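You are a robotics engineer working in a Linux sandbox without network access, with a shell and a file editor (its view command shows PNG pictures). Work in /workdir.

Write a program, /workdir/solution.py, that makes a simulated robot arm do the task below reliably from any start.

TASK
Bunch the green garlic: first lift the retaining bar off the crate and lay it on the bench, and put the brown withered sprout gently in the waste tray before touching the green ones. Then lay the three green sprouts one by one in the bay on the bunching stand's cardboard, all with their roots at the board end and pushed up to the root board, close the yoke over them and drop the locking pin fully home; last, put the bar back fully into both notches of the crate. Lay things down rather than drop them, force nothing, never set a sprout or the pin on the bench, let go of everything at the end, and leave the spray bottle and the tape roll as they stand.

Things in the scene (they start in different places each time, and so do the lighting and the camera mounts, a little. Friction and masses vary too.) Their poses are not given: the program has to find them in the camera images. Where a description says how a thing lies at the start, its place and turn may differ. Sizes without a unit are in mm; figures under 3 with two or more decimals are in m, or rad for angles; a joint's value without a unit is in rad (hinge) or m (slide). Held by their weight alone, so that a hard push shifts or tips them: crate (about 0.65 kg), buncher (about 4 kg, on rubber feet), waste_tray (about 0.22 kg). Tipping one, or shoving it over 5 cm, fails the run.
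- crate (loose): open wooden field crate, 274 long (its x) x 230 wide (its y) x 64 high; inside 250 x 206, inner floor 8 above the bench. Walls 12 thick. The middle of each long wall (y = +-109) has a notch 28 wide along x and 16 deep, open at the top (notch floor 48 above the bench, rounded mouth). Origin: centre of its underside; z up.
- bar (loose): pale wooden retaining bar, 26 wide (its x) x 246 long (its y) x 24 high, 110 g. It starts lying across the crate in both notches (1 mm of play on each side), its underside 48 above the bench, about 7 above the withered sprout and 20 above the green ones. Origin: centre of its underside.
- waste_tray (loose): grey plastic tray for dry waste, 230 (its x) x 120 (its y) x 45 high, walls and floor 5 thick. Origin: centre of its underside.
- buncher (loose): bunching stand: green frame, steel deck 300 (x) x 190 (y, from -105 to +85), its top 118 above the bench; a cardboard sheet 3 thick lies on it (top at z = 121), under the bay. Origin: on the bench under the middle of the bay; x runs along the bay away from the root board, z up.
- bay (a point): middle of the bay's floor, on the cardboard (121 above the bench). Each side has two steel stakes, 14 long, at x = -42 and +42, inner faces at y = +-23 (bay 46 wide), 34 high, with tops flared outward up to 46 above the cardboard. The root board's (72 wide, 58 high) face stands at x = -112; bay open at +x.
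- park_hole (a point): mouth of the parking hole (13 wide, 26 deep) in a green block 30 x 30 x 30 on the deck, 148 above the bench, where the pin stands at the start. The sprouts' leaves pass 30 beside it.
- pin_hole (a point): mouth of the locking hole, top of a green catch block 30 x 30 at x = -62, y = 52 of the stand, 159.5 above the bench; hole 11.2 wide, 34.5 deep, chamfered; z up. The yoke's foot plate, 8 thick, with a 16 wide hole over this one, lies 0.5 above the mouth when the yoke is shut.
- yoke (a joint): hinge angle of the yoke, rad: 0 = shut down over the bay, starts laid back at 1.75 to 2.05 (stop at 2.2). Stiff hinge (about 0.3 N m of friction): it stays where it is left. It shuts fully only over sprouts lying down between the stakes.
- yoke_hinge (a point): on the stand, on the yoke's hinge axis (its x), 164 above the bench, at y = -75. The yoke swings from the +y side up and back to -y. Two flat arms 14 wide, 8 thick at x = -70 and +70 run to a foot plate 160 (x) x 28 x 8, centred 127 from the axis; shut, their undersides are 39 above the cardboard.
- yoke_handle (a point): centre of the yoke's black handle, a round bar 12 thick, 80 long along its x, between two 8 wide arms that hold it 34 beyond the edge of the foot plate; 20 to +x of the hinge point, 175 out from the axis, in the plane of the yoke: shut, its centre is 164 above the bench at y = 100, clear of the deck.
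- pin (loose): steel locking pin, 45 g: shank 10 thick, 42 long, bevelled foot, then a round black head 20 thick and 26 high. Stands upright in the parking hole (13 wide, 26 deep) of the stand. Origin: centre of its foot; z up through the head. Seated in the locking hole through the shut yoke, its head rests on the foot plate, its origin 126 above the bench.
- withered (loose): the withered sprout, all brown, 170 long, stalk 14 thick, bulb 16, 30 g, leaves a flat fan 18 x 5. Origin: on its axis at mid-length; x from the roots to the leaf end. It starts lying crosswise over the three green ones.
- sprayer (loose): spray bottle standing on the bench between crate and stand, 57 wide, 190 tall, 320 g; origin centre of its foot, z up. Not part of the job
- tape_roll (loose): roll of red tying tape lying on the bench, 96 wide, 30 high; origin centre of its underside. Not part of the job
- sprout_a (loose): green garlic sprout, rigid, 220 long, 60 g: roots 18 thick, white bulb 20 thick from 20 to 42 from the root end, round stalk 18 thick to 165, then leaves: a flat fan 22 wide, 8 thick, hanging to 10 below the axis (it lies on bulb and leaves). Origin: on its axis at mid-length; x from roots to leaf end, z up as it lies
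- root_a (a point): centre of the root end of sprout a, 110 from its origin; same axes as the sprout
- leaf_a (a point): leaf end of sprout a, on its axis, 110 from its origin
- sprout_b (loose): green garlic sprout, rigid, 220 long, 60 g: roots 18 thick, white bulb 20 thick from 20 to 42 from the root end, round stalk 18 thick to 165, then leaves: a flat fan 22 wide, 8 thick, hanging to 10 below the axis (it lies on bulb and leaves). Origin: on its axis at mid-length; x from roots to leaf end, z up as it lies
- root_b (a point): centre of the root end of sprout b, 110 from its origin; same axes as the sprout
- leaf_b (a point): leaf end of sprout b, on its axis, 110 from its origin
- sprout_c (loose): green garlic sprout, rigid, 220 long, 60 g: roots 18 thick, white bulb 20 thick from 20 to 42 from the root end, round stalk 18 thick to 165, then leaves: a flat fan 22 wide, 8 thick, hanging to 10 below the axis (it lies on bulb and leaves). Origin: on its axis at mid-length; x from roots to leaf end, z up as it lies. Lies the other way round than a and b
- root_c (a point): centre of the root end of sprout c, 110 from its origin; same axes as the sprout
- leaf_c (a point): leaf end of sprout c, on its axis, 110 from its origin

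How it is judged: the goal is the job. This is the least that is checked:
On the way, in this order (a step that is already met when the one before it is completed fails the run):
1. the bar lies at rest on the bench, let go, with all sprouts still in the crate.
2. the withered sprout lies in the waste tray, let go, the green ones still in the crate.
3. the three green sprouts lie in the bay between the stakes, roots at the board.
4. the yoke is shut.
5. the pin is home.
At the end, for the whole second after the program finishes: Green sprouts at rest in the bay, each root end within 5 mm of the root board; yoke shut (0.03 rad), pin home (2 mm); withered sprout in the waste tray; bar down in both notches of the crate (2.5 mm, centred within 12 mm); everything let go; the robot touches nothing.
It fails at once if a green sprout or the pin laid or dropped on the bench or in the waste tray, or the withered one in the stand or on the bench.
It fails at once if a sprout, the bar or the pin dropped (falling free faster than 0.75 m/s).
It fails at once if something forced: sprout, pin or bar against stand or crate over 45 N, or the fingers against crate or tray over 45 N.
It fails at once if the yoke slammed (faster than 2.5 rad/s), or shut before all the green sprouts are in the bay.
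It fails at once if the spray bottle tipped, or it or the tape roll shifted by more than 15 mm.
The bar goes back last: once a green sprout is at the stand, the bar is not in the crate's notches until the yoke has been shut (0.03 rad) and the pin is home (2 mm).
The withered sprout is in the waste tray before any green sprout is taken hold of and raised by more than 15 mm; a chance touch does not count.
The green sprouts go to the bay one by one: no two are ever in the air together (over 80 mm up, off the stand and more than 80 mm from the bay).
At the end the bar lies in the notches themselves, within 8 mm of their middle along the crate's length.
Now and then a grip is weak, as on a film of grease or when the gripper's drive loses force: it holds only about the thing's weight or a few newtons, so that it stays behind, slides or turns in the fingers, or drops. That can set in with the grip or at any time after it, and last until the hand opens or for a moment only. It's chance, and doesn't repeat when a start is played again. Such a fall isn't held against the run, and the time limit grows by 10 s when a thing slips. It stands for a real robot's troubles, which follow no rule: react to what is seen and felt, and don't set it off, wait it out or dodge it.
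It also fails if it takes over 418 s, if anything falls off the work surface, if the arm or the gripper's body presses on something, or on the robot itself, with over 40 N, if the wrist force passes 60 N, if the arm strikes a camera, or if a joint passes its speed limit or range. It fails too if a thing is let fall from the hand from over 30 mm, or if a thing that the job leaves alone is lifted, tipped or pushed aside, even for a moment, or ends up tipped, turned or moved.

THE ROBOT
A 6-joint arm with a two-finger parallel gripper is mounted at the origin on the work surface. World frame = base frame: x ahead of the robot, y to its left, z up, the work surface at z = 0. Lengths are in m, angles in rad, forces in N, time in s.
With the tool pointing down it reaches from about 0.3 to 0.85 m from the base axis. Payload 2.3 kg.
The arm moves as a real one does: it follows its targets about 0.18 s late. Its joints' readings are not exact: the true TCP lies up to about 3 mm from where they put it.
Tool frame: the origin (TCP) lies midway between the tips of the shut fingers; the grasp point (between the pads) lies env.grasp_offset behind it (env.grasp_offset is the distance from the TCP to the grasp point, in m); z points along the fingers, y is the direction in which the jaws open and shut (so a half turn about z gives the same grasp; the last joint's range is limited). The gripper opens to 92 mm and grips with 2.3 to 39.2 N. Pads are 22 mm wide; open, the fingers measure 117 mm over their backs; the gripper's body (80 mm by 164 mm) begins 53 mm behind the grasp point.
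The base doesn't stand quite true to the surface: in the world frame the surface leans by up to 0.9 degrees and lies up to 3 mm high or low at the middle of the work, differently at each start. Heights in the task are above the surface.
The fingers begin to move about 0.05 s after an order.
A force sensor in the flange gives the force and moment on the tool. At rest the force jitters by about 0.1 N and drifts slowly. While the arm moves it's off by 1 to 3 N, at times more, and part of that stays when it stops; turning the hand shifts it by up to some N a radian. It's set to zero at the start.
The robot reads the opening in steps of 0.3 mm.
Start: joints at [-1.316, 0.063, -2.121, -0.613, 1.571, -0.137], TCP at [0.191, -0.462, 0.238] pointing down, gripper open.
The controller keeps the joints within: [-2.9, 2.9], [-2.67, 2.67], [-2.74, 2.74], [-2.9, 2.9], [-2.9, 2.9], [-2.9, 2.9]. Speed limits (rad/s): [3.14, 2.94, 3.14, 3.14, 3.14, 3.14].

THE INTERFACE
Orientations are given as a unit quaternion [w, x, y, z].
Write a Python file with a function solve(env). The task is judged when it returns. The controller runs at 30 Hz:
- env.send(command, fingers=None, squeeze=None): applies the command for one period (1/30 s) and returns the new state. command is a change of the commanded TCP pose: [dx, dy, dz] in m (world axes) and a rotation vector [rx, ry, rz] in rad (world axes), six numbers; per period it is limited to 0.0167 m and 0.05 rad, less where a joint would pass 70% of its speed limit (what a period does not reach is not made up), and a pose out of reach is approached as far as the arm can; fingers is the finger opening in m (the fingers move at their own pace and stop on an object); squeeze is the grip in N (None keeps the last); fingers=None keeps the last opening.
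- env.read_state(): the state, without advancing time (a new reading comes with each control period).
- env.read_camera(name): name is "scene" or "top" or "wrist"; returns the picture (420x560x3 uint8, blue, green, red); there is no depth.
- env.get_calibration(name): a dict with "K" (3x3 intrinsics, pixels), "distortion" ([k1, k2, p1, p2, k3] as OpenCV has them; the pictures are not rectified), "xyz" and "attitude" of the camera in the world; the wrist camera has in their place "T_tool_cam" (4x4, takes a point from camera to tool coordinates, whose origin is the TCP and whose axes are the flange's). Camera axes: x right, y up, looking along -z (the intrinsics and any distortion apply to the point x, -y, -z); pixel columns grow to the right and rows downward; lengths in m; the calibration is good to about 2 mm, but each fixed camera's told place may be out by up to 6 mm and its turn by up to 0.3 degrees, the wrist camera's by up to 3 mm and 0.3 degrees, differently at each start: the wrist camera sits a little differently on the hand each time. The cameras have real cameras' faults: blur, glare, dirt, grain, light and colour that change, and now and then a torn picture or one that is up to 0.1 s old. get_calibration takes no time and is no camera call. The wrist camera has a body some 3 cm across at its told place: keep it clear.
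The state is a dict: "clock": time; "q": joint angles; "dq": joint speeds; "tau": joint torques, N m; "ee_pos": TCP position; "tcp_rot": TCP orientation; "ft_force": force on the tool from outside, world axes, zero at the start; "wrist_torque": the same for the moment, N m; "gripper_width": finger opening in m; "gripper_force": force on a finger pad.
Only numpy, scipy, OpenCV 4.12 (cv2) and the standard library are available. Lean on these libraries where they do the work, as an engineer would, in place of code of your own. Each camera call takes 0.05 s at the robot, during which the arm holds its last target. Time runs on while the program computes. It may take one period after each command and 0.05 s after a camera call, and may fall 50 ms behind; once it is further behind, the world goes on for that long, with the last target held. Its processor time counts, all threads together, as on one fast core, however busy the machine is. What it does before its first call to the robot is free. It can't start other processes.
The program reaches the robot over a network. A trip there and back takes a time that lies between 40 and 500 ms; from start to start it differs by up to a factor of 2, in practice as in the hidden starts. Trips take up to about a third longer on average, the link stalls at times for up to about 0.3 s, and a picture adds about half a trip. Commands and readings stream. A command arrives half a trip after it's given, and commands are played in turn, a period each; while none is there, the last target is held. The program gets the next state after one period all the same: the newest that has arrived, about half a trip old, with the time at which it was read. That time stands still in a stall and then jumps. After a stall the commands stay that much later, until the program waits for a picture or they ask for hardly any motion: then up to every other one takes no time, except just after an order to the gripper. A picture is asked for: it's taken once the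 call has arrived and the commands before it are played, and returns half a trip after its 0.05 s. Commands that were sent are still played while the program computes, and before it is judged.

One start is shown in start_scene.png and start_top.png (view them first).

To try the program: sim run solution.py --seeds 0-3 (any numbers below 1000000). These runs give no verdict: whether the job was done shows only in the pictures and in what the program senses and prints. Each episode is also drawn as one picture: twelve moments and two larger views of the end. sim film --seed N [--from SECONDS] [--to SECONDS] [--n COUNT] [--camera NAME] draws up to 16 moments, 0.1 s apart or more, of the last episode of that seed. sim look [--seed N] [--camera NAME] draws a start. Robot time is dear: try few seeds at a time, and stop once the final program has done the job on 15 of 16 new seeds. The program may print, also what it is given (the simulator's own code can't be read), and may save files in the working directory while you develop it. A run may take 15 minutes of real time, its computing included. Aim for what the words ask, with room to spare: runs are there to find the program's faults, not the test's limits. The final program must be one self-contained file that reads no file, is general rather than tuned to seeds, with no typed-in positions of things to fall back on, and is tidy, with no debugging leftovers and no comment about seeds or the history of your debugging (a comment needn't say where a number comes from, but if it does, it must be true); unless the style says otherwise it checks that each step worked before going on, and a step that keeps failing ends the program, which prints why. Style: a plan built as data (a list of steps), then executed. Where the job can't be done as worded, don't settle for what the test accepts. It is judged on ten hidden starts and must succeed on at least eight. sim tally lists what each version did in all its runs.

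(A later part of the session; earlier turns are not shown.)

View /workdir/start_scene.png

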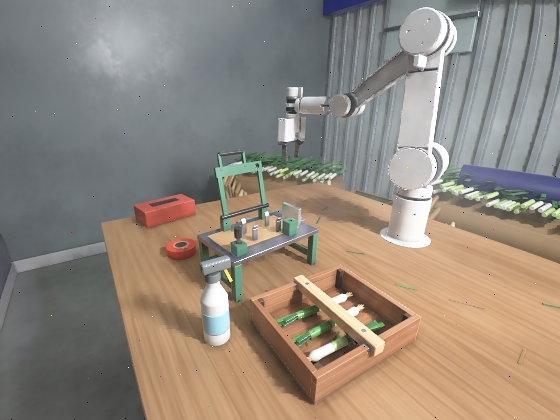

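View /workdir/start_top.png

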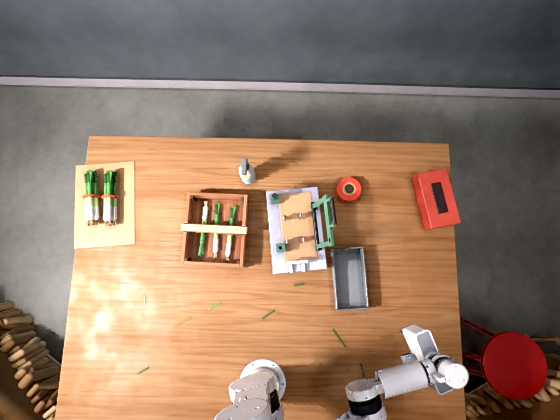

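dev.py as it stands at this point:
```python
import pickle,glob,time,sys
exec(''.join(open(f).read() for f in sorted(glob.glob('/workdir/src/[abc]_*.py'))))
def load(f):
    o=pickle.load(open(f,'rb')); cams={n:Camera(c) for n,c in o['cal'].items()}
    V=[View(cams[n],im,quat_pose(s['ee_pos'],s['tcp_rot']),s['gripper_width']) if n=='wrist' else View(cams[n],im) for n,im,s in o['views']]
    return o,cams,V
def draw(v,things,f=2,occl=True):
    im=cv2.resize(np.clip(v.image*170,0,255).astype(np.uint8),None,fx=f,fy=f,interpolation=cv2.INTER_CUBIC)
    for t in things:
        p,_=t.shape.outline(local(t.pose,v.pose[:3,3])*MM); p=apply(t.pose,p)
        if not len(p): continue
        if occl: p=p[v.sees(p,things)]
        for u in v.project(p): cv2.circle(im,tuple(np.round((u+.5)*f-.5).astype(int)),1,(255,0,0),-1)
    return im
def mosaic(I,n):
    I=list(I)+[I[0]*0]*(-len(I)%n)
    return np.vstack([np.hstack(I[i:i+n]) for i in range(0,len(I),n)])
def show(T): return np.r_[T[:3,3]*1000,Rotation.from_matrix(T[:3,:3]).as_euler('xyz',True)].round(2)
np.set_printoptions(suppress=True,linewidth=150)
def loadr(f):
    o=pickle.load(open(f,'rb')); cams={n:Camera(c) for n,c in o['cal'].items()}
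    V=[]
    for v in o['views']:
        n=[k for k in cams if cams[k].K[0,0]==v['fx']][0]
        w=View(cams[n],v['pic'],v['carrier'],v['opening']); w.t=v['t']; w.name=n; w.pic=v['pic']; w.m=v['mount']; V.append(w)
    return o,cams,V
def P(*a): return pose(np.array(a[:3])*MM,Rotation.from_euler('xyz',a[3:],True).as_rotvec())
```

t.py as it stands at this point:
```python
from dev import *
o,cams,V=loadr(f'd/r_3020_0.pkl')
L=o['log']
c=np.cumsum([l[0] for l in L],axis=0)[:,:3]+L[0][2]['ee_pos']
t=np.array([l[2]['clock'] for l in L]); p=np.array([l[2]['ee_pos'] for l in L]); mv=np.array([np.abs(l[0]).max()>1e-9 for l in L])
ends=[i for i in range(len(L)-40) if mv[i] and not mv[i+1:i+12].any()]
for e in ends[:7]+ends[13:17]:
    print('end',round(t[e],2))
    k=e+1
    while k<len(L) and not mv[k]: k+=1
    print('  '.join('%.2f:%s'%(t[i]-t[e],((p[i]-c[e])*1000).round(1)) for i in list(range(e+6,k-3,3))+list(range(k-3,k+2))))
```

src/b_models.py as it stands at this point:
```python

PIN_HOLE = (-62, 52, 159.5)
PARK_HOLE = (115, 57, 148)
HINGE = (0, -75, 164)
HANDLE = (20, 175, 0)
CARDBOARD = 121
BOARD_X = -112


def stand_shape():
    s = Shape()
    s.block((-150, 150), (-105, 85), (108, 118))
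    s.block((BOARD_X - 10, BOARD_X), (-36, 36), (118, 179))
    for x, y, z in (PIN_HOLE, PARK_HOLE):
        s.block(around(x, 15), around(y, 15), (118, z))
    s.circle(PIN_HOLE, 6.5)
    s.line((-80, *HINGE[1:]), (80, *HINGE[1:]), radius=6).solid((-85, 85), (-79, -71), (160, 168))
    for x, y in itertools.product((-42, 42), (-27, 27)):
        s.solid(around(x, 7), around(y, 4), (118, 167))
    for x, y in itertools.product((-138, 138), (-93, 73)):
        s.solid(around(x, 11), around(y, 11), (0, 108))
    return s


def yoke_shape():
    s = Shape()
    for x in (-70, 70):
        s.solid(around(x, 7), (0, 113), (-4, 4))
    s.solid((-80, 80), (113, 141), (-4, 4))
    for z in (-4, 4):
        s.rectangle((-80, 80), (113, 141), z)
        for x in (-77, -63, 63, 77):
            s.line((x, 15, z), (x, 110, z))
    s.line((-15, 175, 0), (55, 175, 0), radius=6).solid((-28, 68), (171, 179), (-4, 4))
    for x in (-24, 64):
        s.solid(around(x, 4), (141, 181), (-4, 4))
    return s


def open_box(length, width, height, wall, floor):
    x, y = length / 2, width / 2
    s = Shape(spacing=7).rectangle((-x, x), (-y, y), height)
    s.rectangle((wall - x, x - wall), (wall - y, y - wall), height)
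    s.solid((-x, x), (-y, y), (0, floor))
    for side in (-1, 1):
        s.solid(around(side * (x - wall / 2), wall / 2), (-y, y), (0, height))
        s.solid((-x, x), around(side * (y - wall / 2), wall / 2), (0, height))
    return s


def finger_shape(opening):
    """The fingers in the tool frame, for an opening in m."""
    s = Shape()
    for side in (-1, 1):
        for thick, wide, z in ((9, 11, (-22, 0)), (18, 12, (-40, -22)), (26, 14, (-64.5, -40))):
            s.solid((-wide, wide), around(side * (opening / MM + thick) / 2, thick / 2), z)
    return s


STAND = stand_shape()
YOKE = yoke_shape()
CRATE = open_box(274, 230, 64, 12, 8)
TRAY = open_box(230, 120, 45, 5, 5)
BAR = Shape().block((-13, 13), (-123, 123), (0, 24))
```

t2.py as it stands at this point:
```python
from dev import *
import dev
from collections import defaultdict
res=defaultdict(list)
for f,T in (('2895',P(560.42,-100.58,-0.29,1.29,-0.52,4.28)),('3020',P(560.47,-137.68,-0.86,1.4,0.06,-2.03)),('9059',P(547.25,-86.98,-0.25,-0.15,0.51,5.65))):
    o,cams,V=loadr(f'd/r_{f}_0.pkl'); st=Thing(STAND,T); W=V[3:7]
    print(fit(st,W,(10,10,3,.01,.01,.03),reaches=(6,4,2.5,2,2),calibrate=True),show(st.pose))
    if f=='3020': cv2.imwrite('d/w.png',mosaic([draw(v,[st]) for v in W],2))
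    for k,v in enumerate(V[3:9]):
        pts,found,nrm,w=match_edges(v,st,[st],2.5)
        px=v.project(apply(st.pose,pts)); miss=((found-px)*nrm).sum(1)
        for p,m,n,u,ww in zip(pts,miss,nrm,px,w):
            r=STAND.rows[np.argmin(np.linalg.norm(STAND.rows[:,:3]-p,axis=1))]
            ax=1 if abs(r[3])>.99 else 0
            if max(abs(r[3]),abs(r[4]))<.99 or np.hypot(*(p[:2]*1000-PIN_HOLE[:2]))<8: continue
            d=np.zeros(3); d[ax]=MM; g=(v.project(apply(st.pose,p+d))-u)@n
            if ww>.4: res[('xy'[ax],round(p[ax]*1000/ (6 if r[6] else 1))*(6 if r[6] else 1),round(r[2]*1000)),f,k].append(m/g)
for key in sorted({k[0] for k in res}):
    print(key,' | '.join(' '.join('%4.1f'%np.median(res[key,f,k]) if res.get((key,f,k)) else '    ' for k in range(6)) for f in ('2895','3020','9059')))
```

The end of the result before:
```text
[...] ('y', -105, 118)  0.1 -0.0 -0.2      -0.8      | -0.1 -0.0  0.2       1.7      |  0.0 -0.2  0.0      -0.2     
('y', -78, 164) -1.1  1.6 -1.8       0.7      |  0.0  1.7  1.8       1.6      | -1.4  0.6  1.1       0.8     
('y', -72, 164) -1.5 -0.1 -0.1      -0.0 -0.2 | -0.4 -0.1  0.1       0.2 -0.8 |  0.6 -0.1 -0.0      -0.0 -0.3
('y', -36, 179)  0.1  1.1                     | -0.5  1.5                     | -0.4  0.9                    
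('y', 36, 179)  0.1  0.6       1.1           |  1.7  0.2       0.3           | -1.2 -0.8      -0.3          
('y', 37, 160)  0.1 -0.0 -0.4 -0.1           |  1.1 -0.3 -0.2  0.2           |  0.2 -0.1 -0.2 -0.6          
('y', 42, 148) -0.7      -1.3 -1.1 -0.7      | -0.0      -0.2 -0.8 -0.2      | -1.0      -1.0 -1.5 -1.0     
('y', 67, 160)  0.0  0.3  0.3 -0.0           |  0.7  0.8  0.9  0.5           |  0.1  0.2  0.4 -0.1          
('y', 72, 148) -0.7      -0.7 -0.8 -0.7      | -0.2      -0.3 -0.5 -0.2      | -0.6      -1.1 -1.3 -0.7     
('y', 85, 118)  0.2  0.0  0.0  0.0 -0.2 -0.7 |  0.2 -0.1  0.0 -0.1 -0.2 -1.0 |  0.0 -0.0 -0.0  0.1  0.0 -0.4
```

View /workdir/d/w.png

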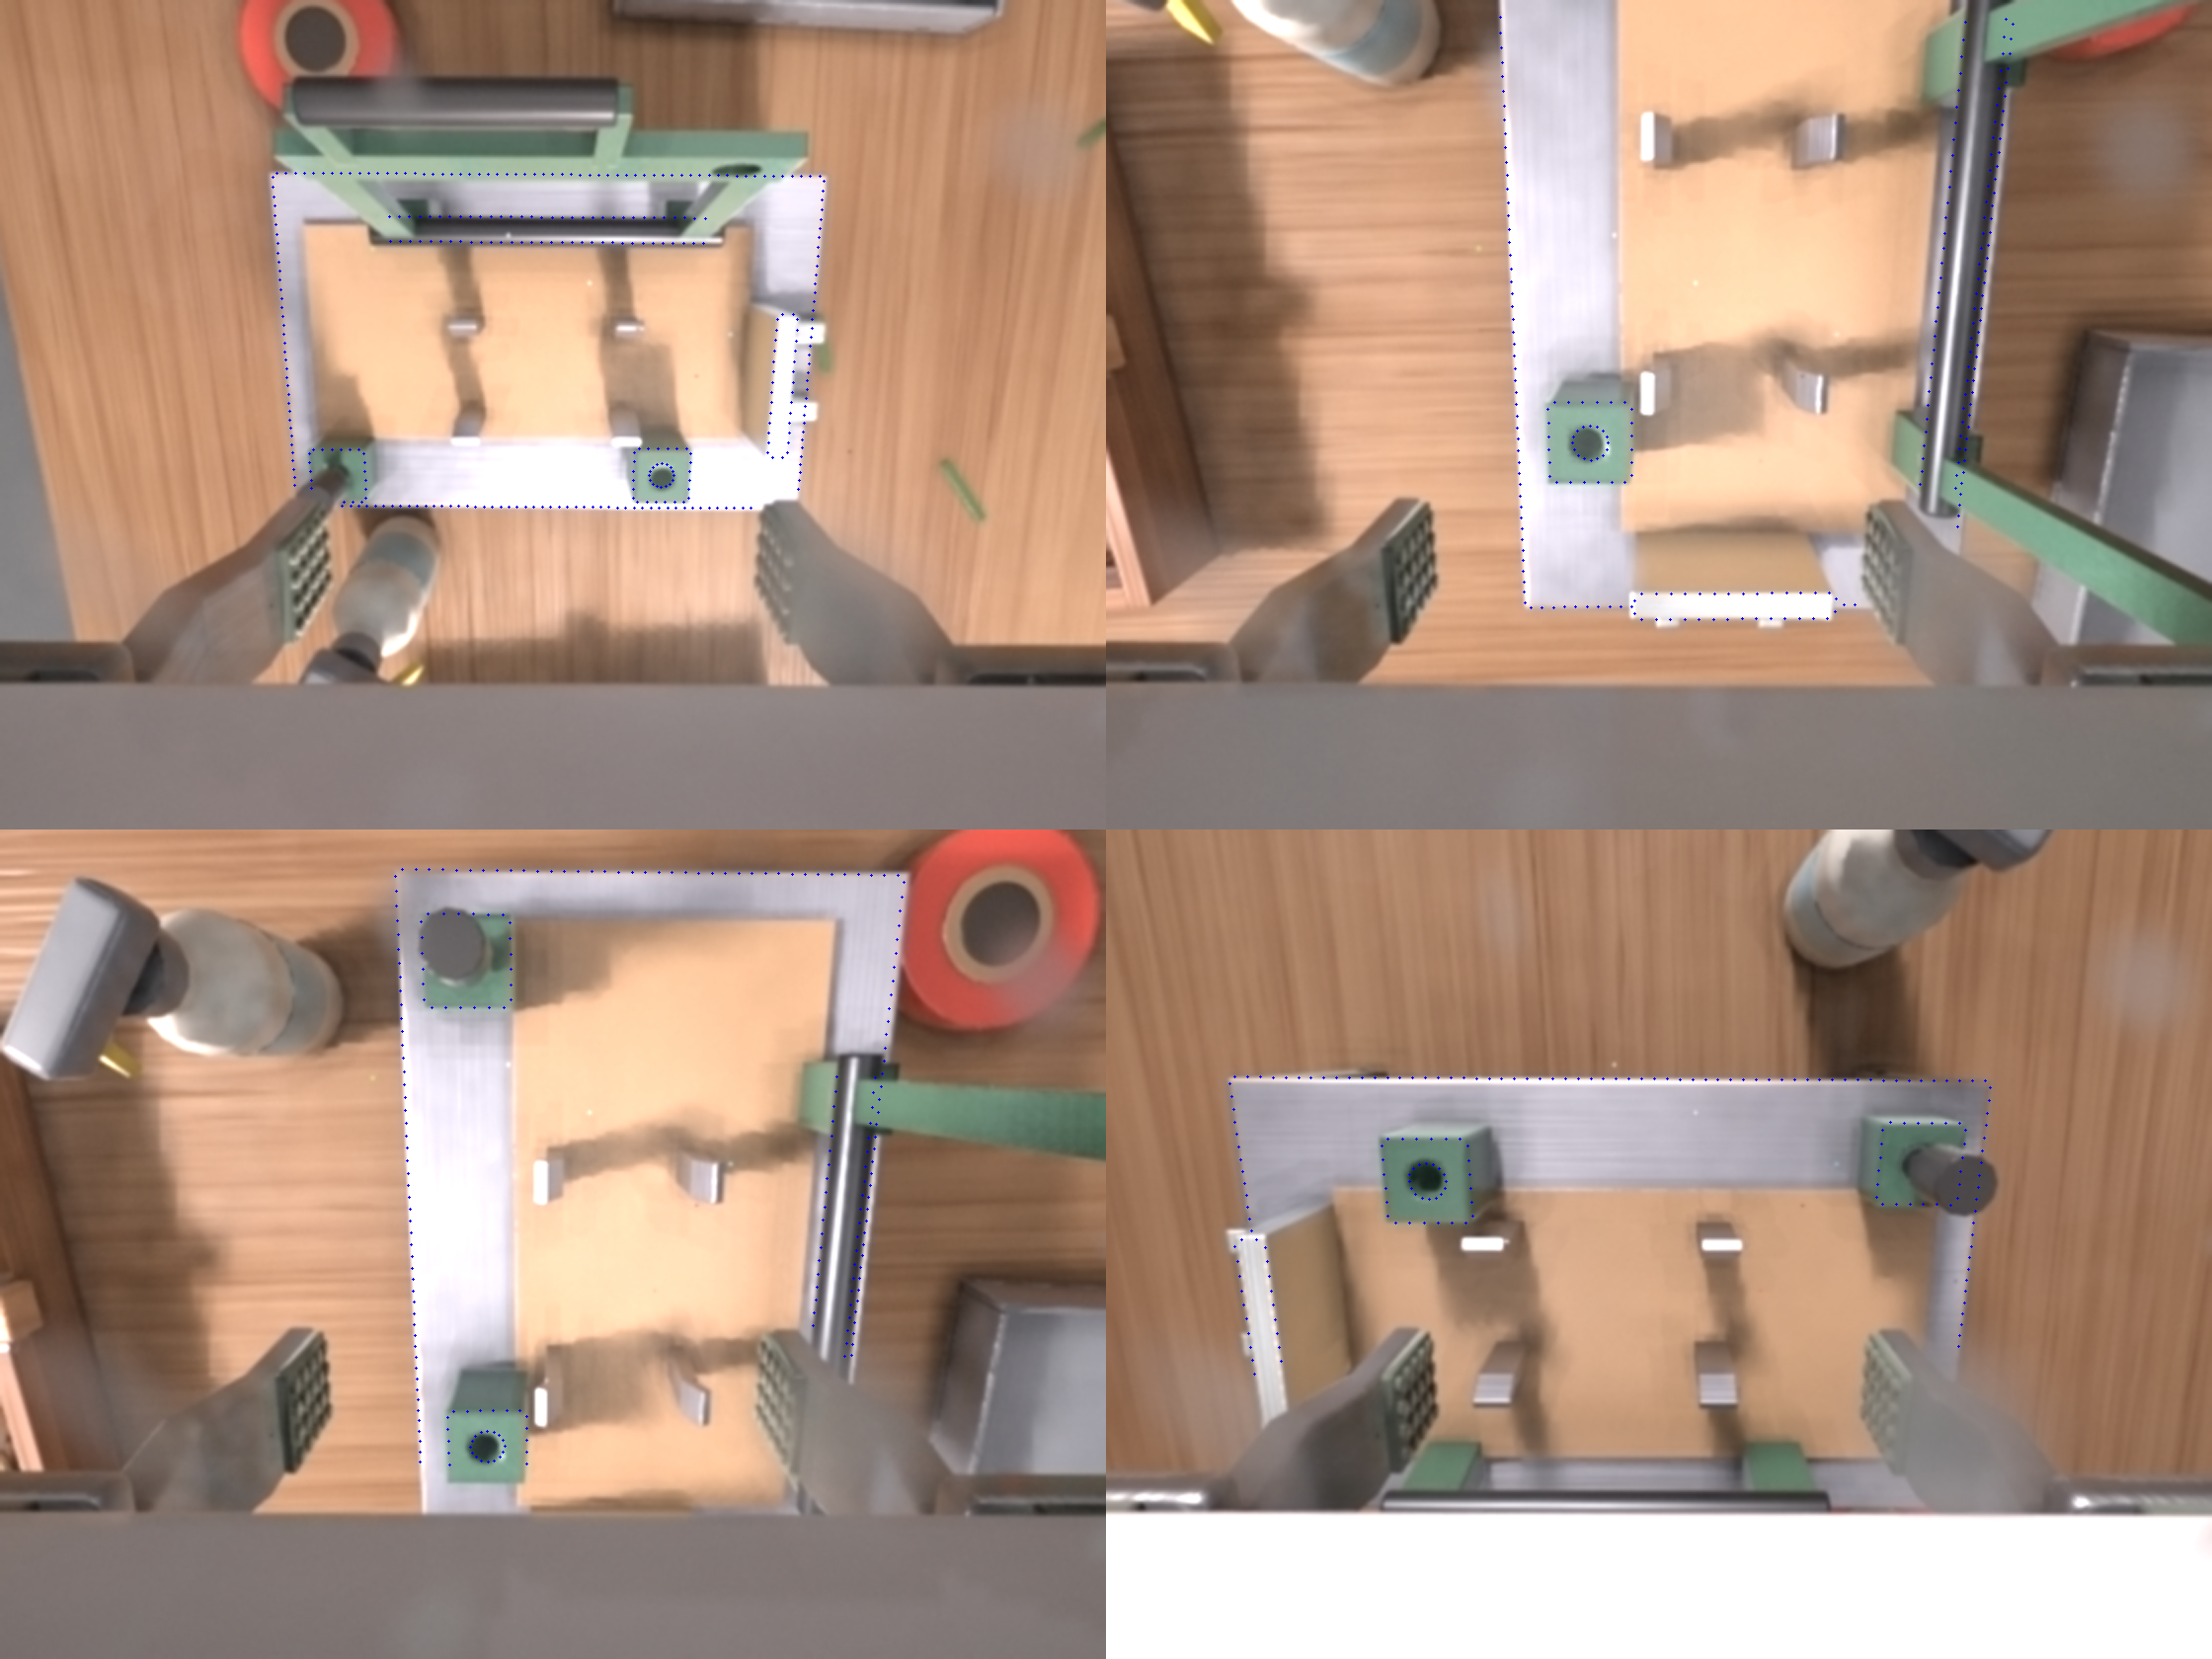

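```bash
cd /workdir; python3 - <<'E'
s=open('src/b_models.py').read()
s=s.replace("(115, 57, 148)","(115, 56, 148)")
s=s.replace("s.line((-80, *HINGE[1:]), (80, *HINGE[1:]), radius=6).solid((-85, 85), (-79, -71), (160, 168))","""s.rectangle((BOARD_X, 132), (-78, 42), CARDBOARD)
    s.solid((-86, 86), around(HINGE[1], 6), around(HINGE[2], 6))
    for x in (-68, 68):
        s.solid(around(x, 12), around(HINGE[1], 10), (118, 164))""")
s=s.replace("BOARD_X - 10","BOARD_X - 9").replace("PIN_HOLE, 6.5","PIN_HOLE, 5.6")
open('src/b_models.py','w').write(s)
E
python3 t2.py
```

```text
0.8176156583629893 [ 560.48 -100.94   -0.24    1.1    -0.54    4.26]
0.7315789473684211 [ 560.4  -140.06    0.06    0.27    0.11   -1.95]
0.8255280073461891 [547.12 -87.11  -0.14  -0.2    0.62   5.6 ]
('x', -150, 118)  0.2  0.8       0.2           |  0.3  0.4       0.3           | -0.1  0.6       0.0          
('x', -121, 179) -0.1  0.6       0.2           |  0.0  0.5       0.5           | -0.2  0.3       0.1          
('x', -112, 121) -0.3 -0.0      -0.7           | -0.6 -0.6      -1.0           |  0.0 -0.0      -0.5          
('x', -112, 179)  0.2  0.9       0.2           |  0.2  1.4       0.9           |  0.2  0.3      -0.2          
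('x', -77, 160) -0.3 -0.3      -1.0           | -0.2 -0.3      -0.7           | -0.6 -0.7      -0.7          
('x', -47, 160)  0.6 -1.0 -0.1 -1.4           |  0.3 -1.4 -0.1 -1.2           |  0.2 -0.4  0.1               
('x', 100, 148)  1.3       0.2  1.0  0.3      | -0.9       0.1 -0.6 -0.2      | -0.5       0.3 -0.5  0.1     
('x', 130, 148)  0.7       0.6  0.1           |  0.3       0.1 -0.2           |  0.8       0.5  0.6          
('x', 132, 121)  1.4       1.5  1.3           |  0.8       0.9  1.3           |  1.6       1.4  1.3          
('x', 150, 118) -0.2      -0.2 -0.4           | -0.7      -0.3 -0.8           | -0.2      -0.3 -0.5          
('y', -105, 118)  0.0  0.3  0.1      -0.5      |  0.1 -0.2 -0.1      -0.1      |  0.1 -0.0  0.2      -0.0     
('y', -78, 121) -0.5 -0.8 -0.7 -1.1 -0.7 -0.6 |  0.1 -0.3 -0.1 -0.5 -0.2 -0.3 |  0.0 -0.5 -0.4      -0.4 -0.6
('y', -36, 179) -0.4  0.9                     | -0.6  0.9                     | -0.4  1.1                    
('y', 36, 179) -0.4  0.4       1.0           | -0.3  0.1       0.7           | -1.2 -0.7      -0.2          
('y', 37, 160) -0.1 -0.2 -0.6 -0.2           | -0.4 -1.2 -1.1 -0.4           |  0.1 -0.1 -0.1 -0.4          
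('y', 41, 148) -0.1      -0.5 -0.3  0.1      | -0.1      -0.5 -0.2  0.1      | -0.0      -0.2 -0.5  0.0     
('y', 42, 121)  0.2 -0.1 -0.1 -0.2 -0.0 -0.1 | -1.5  0.1  0.0  0.2  0.0  0.3 |  0.2  0.0 -0.1 -0.0  0.0 -0.2
('y', 67, 160) -0.4  0.2  0.2 -0.2           | -0.5 -0.1 -0.0 -0.3           |  0.0  0.2  0.4 -0.1          
('y', 71, 148)  0.0       0.2  0.0  0.2      | -0.1       0.1 -0.1  0.1      |  0.3      -0.0 -0.3  0.3     
('y', 85, 118)  0.1  0.0  0.1  0.0 -0.0 -0.5 |  0.1  0.1  0.1  0.1 -0.1 -0.8 | -0.0  0.0 -0.0  0.1  0.0 -0.4
```

```bash
cd /workdir; sed -i 's/(BOARD_X, 132), (-78, 42)/(BOARD_X, 133.5), (-78.5, 42)/' src/b_models.py; cat > t.py <<'E'
from dev import *
I=[]
for f,T in (('2895',P(564.24,231.71,4.95,0.55,-0.1,-3.93)),('3020',P(519.16,280.96,0.74,-0.04,0.11,3.73))):
    o,cams,V=loadr(f'd/r_{f}_0.pkl')
    for v,z in ((V[-2],18),(V[-2],34)):
        v.camera.mount=v.m
        fl,_=v.flatten(T@shift(z=z),(.13,.10),.0003); f=np.clip(fl*150,0,255).astype(np.uint8)
        if z==34 and T[0,3]<.53:
            L=np.log(fl+.03); y=L[...,1]-.6*L[...,2]-.4*L[...,0]; f=cv2.cvtColor(np.clip(128+y*500,0,255).astype(np.uint8),8)
        for x in range(-130,131,10): 
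            for y in range(-100,101,10): cv2.circle(f,(int((x+130)/.3),int((y+100)/.3)),2 if x%50==0 and y%50==0 else 1,(0,0,255),-1)
        I.append(f)
cv2.imwrite('d/w.png',mosaic(I,2))
L=o['log']; q=np.array([l[2]['q'] for l in L]); p=np.array([l[2]['ee_pos'] for l in L])
r=p[:,0]*np.cos(q[:,0])+p[:,1]*np.sin(q[:,0]); d=-p[:,0]*np.sin(q[:,0])+p[:,1]*np.cos(q[:,0]); print(d.mean(),d.std())
a=q[:,1];b=a-q[:,2];c=b+q[:,3]
A=np.c_[np.sin(a),np.cos(a),np.sin(b),np.cos(b),np.sin(c),np.cos(c),np.ones(len(a))]
print(np.linalg.lstsq(A,r,rcond=None)[0].round(4),np.linalg.lstsq(A,p[:,2],rcond=None)[0].round(4))
print([ (l[2]['gripper_width']) for l in L[::200]])
E
python3 t.py; sim film --seed 8 --from 28 --to 46 --n 4 --camera scene
```

View /workdir/d/w.png

```text
0.06927087983862036 0.00191365047257083
[ 0.3668  0.      0.3192 -0.      0.2069  0.2208  0.0042] [ 0.      0.3668  0.      0.3192 -0.4379  0.2088  0.494 ]
[0.09173999999999999, 0.09173999999999999, 0.09173999999999999, 0.000556, 0.000556, 0.050039999999999994, 0.025854, 0.025854, 0.060048]
picture: /workdir/pics/part_0_8.png
```

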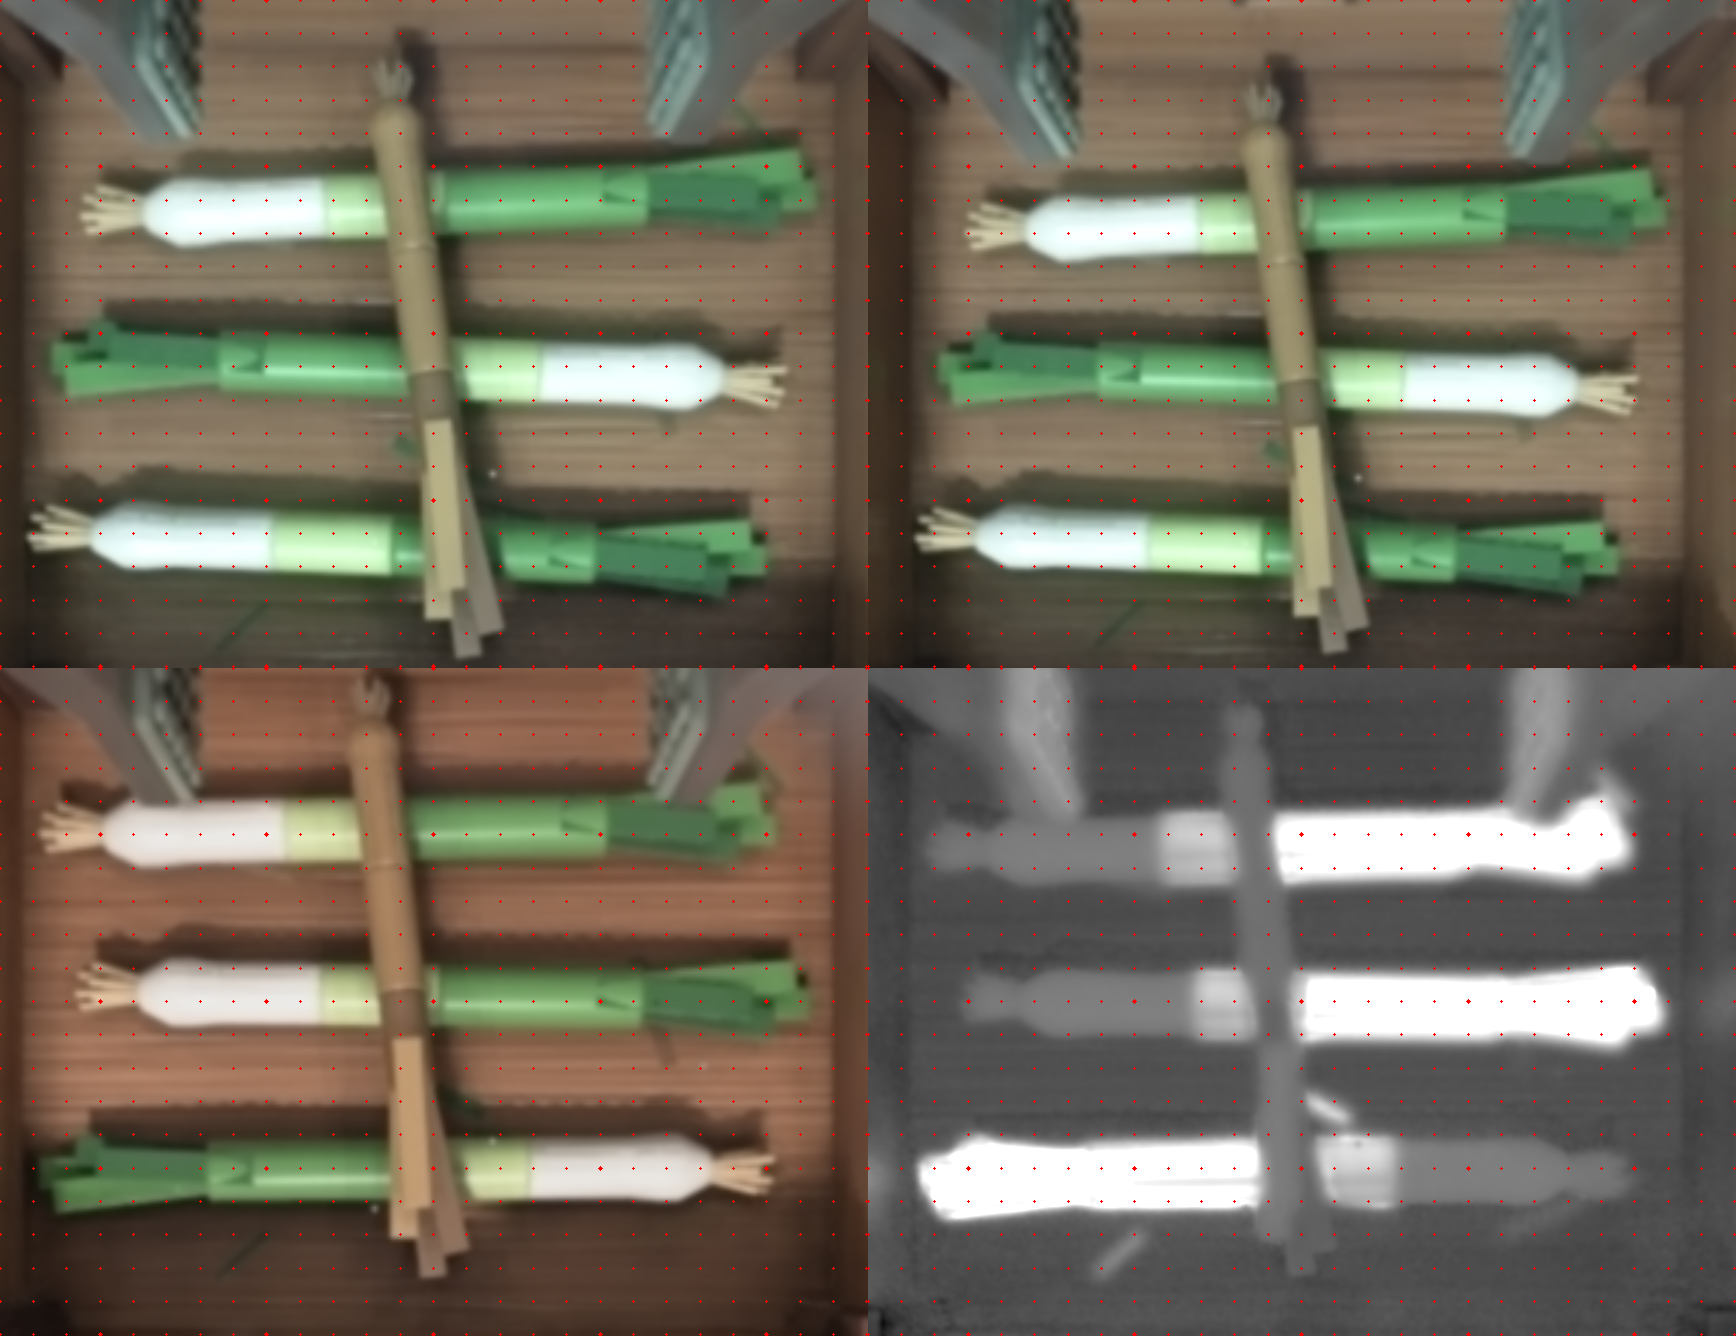

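View /workdir/pics/part_0_8.png

```bash
cd /workdir; cat > t.py <<'E'
from dev import *
o,cams,V=load(glob.glob('d/q*')[0]); 
I=[]
for v,s in ((V[-1],o['views'][-1][2]),(V[0],o['views'][0][2]),(V[1],o['views'][0][2])):
    T=quat_pose(s['ee_pos'],s['tcp_rot']); q1=s['q'][0]
    sh=Shape(5)
    for z in (-64.5,-160): sh.rectangle((-40,40),(-82,82),z)
    for z in (0,-200,-250,-300): sh.circle((0,0,z),45,24)
    w=Shape(10).line((0,0,250),(-211,0,250))
    im=draw(v,[Thing(sh,T),Thing(w,pose(T[:3,3],q1*UP))],f=4,occl=False)
    c=(v.project(apply(T,[0,0,-.17]))*4).astype(int); c=np.clip(c,400,[2240-400,1680-400])
    I.append(im[c[1]-400:c[1]+400,c[0]-400:c[0]+400])
cv2.imwrite('d/w.png',mosaic(I,3))
E
python3 t.py
```

View /workdir/d/w.png

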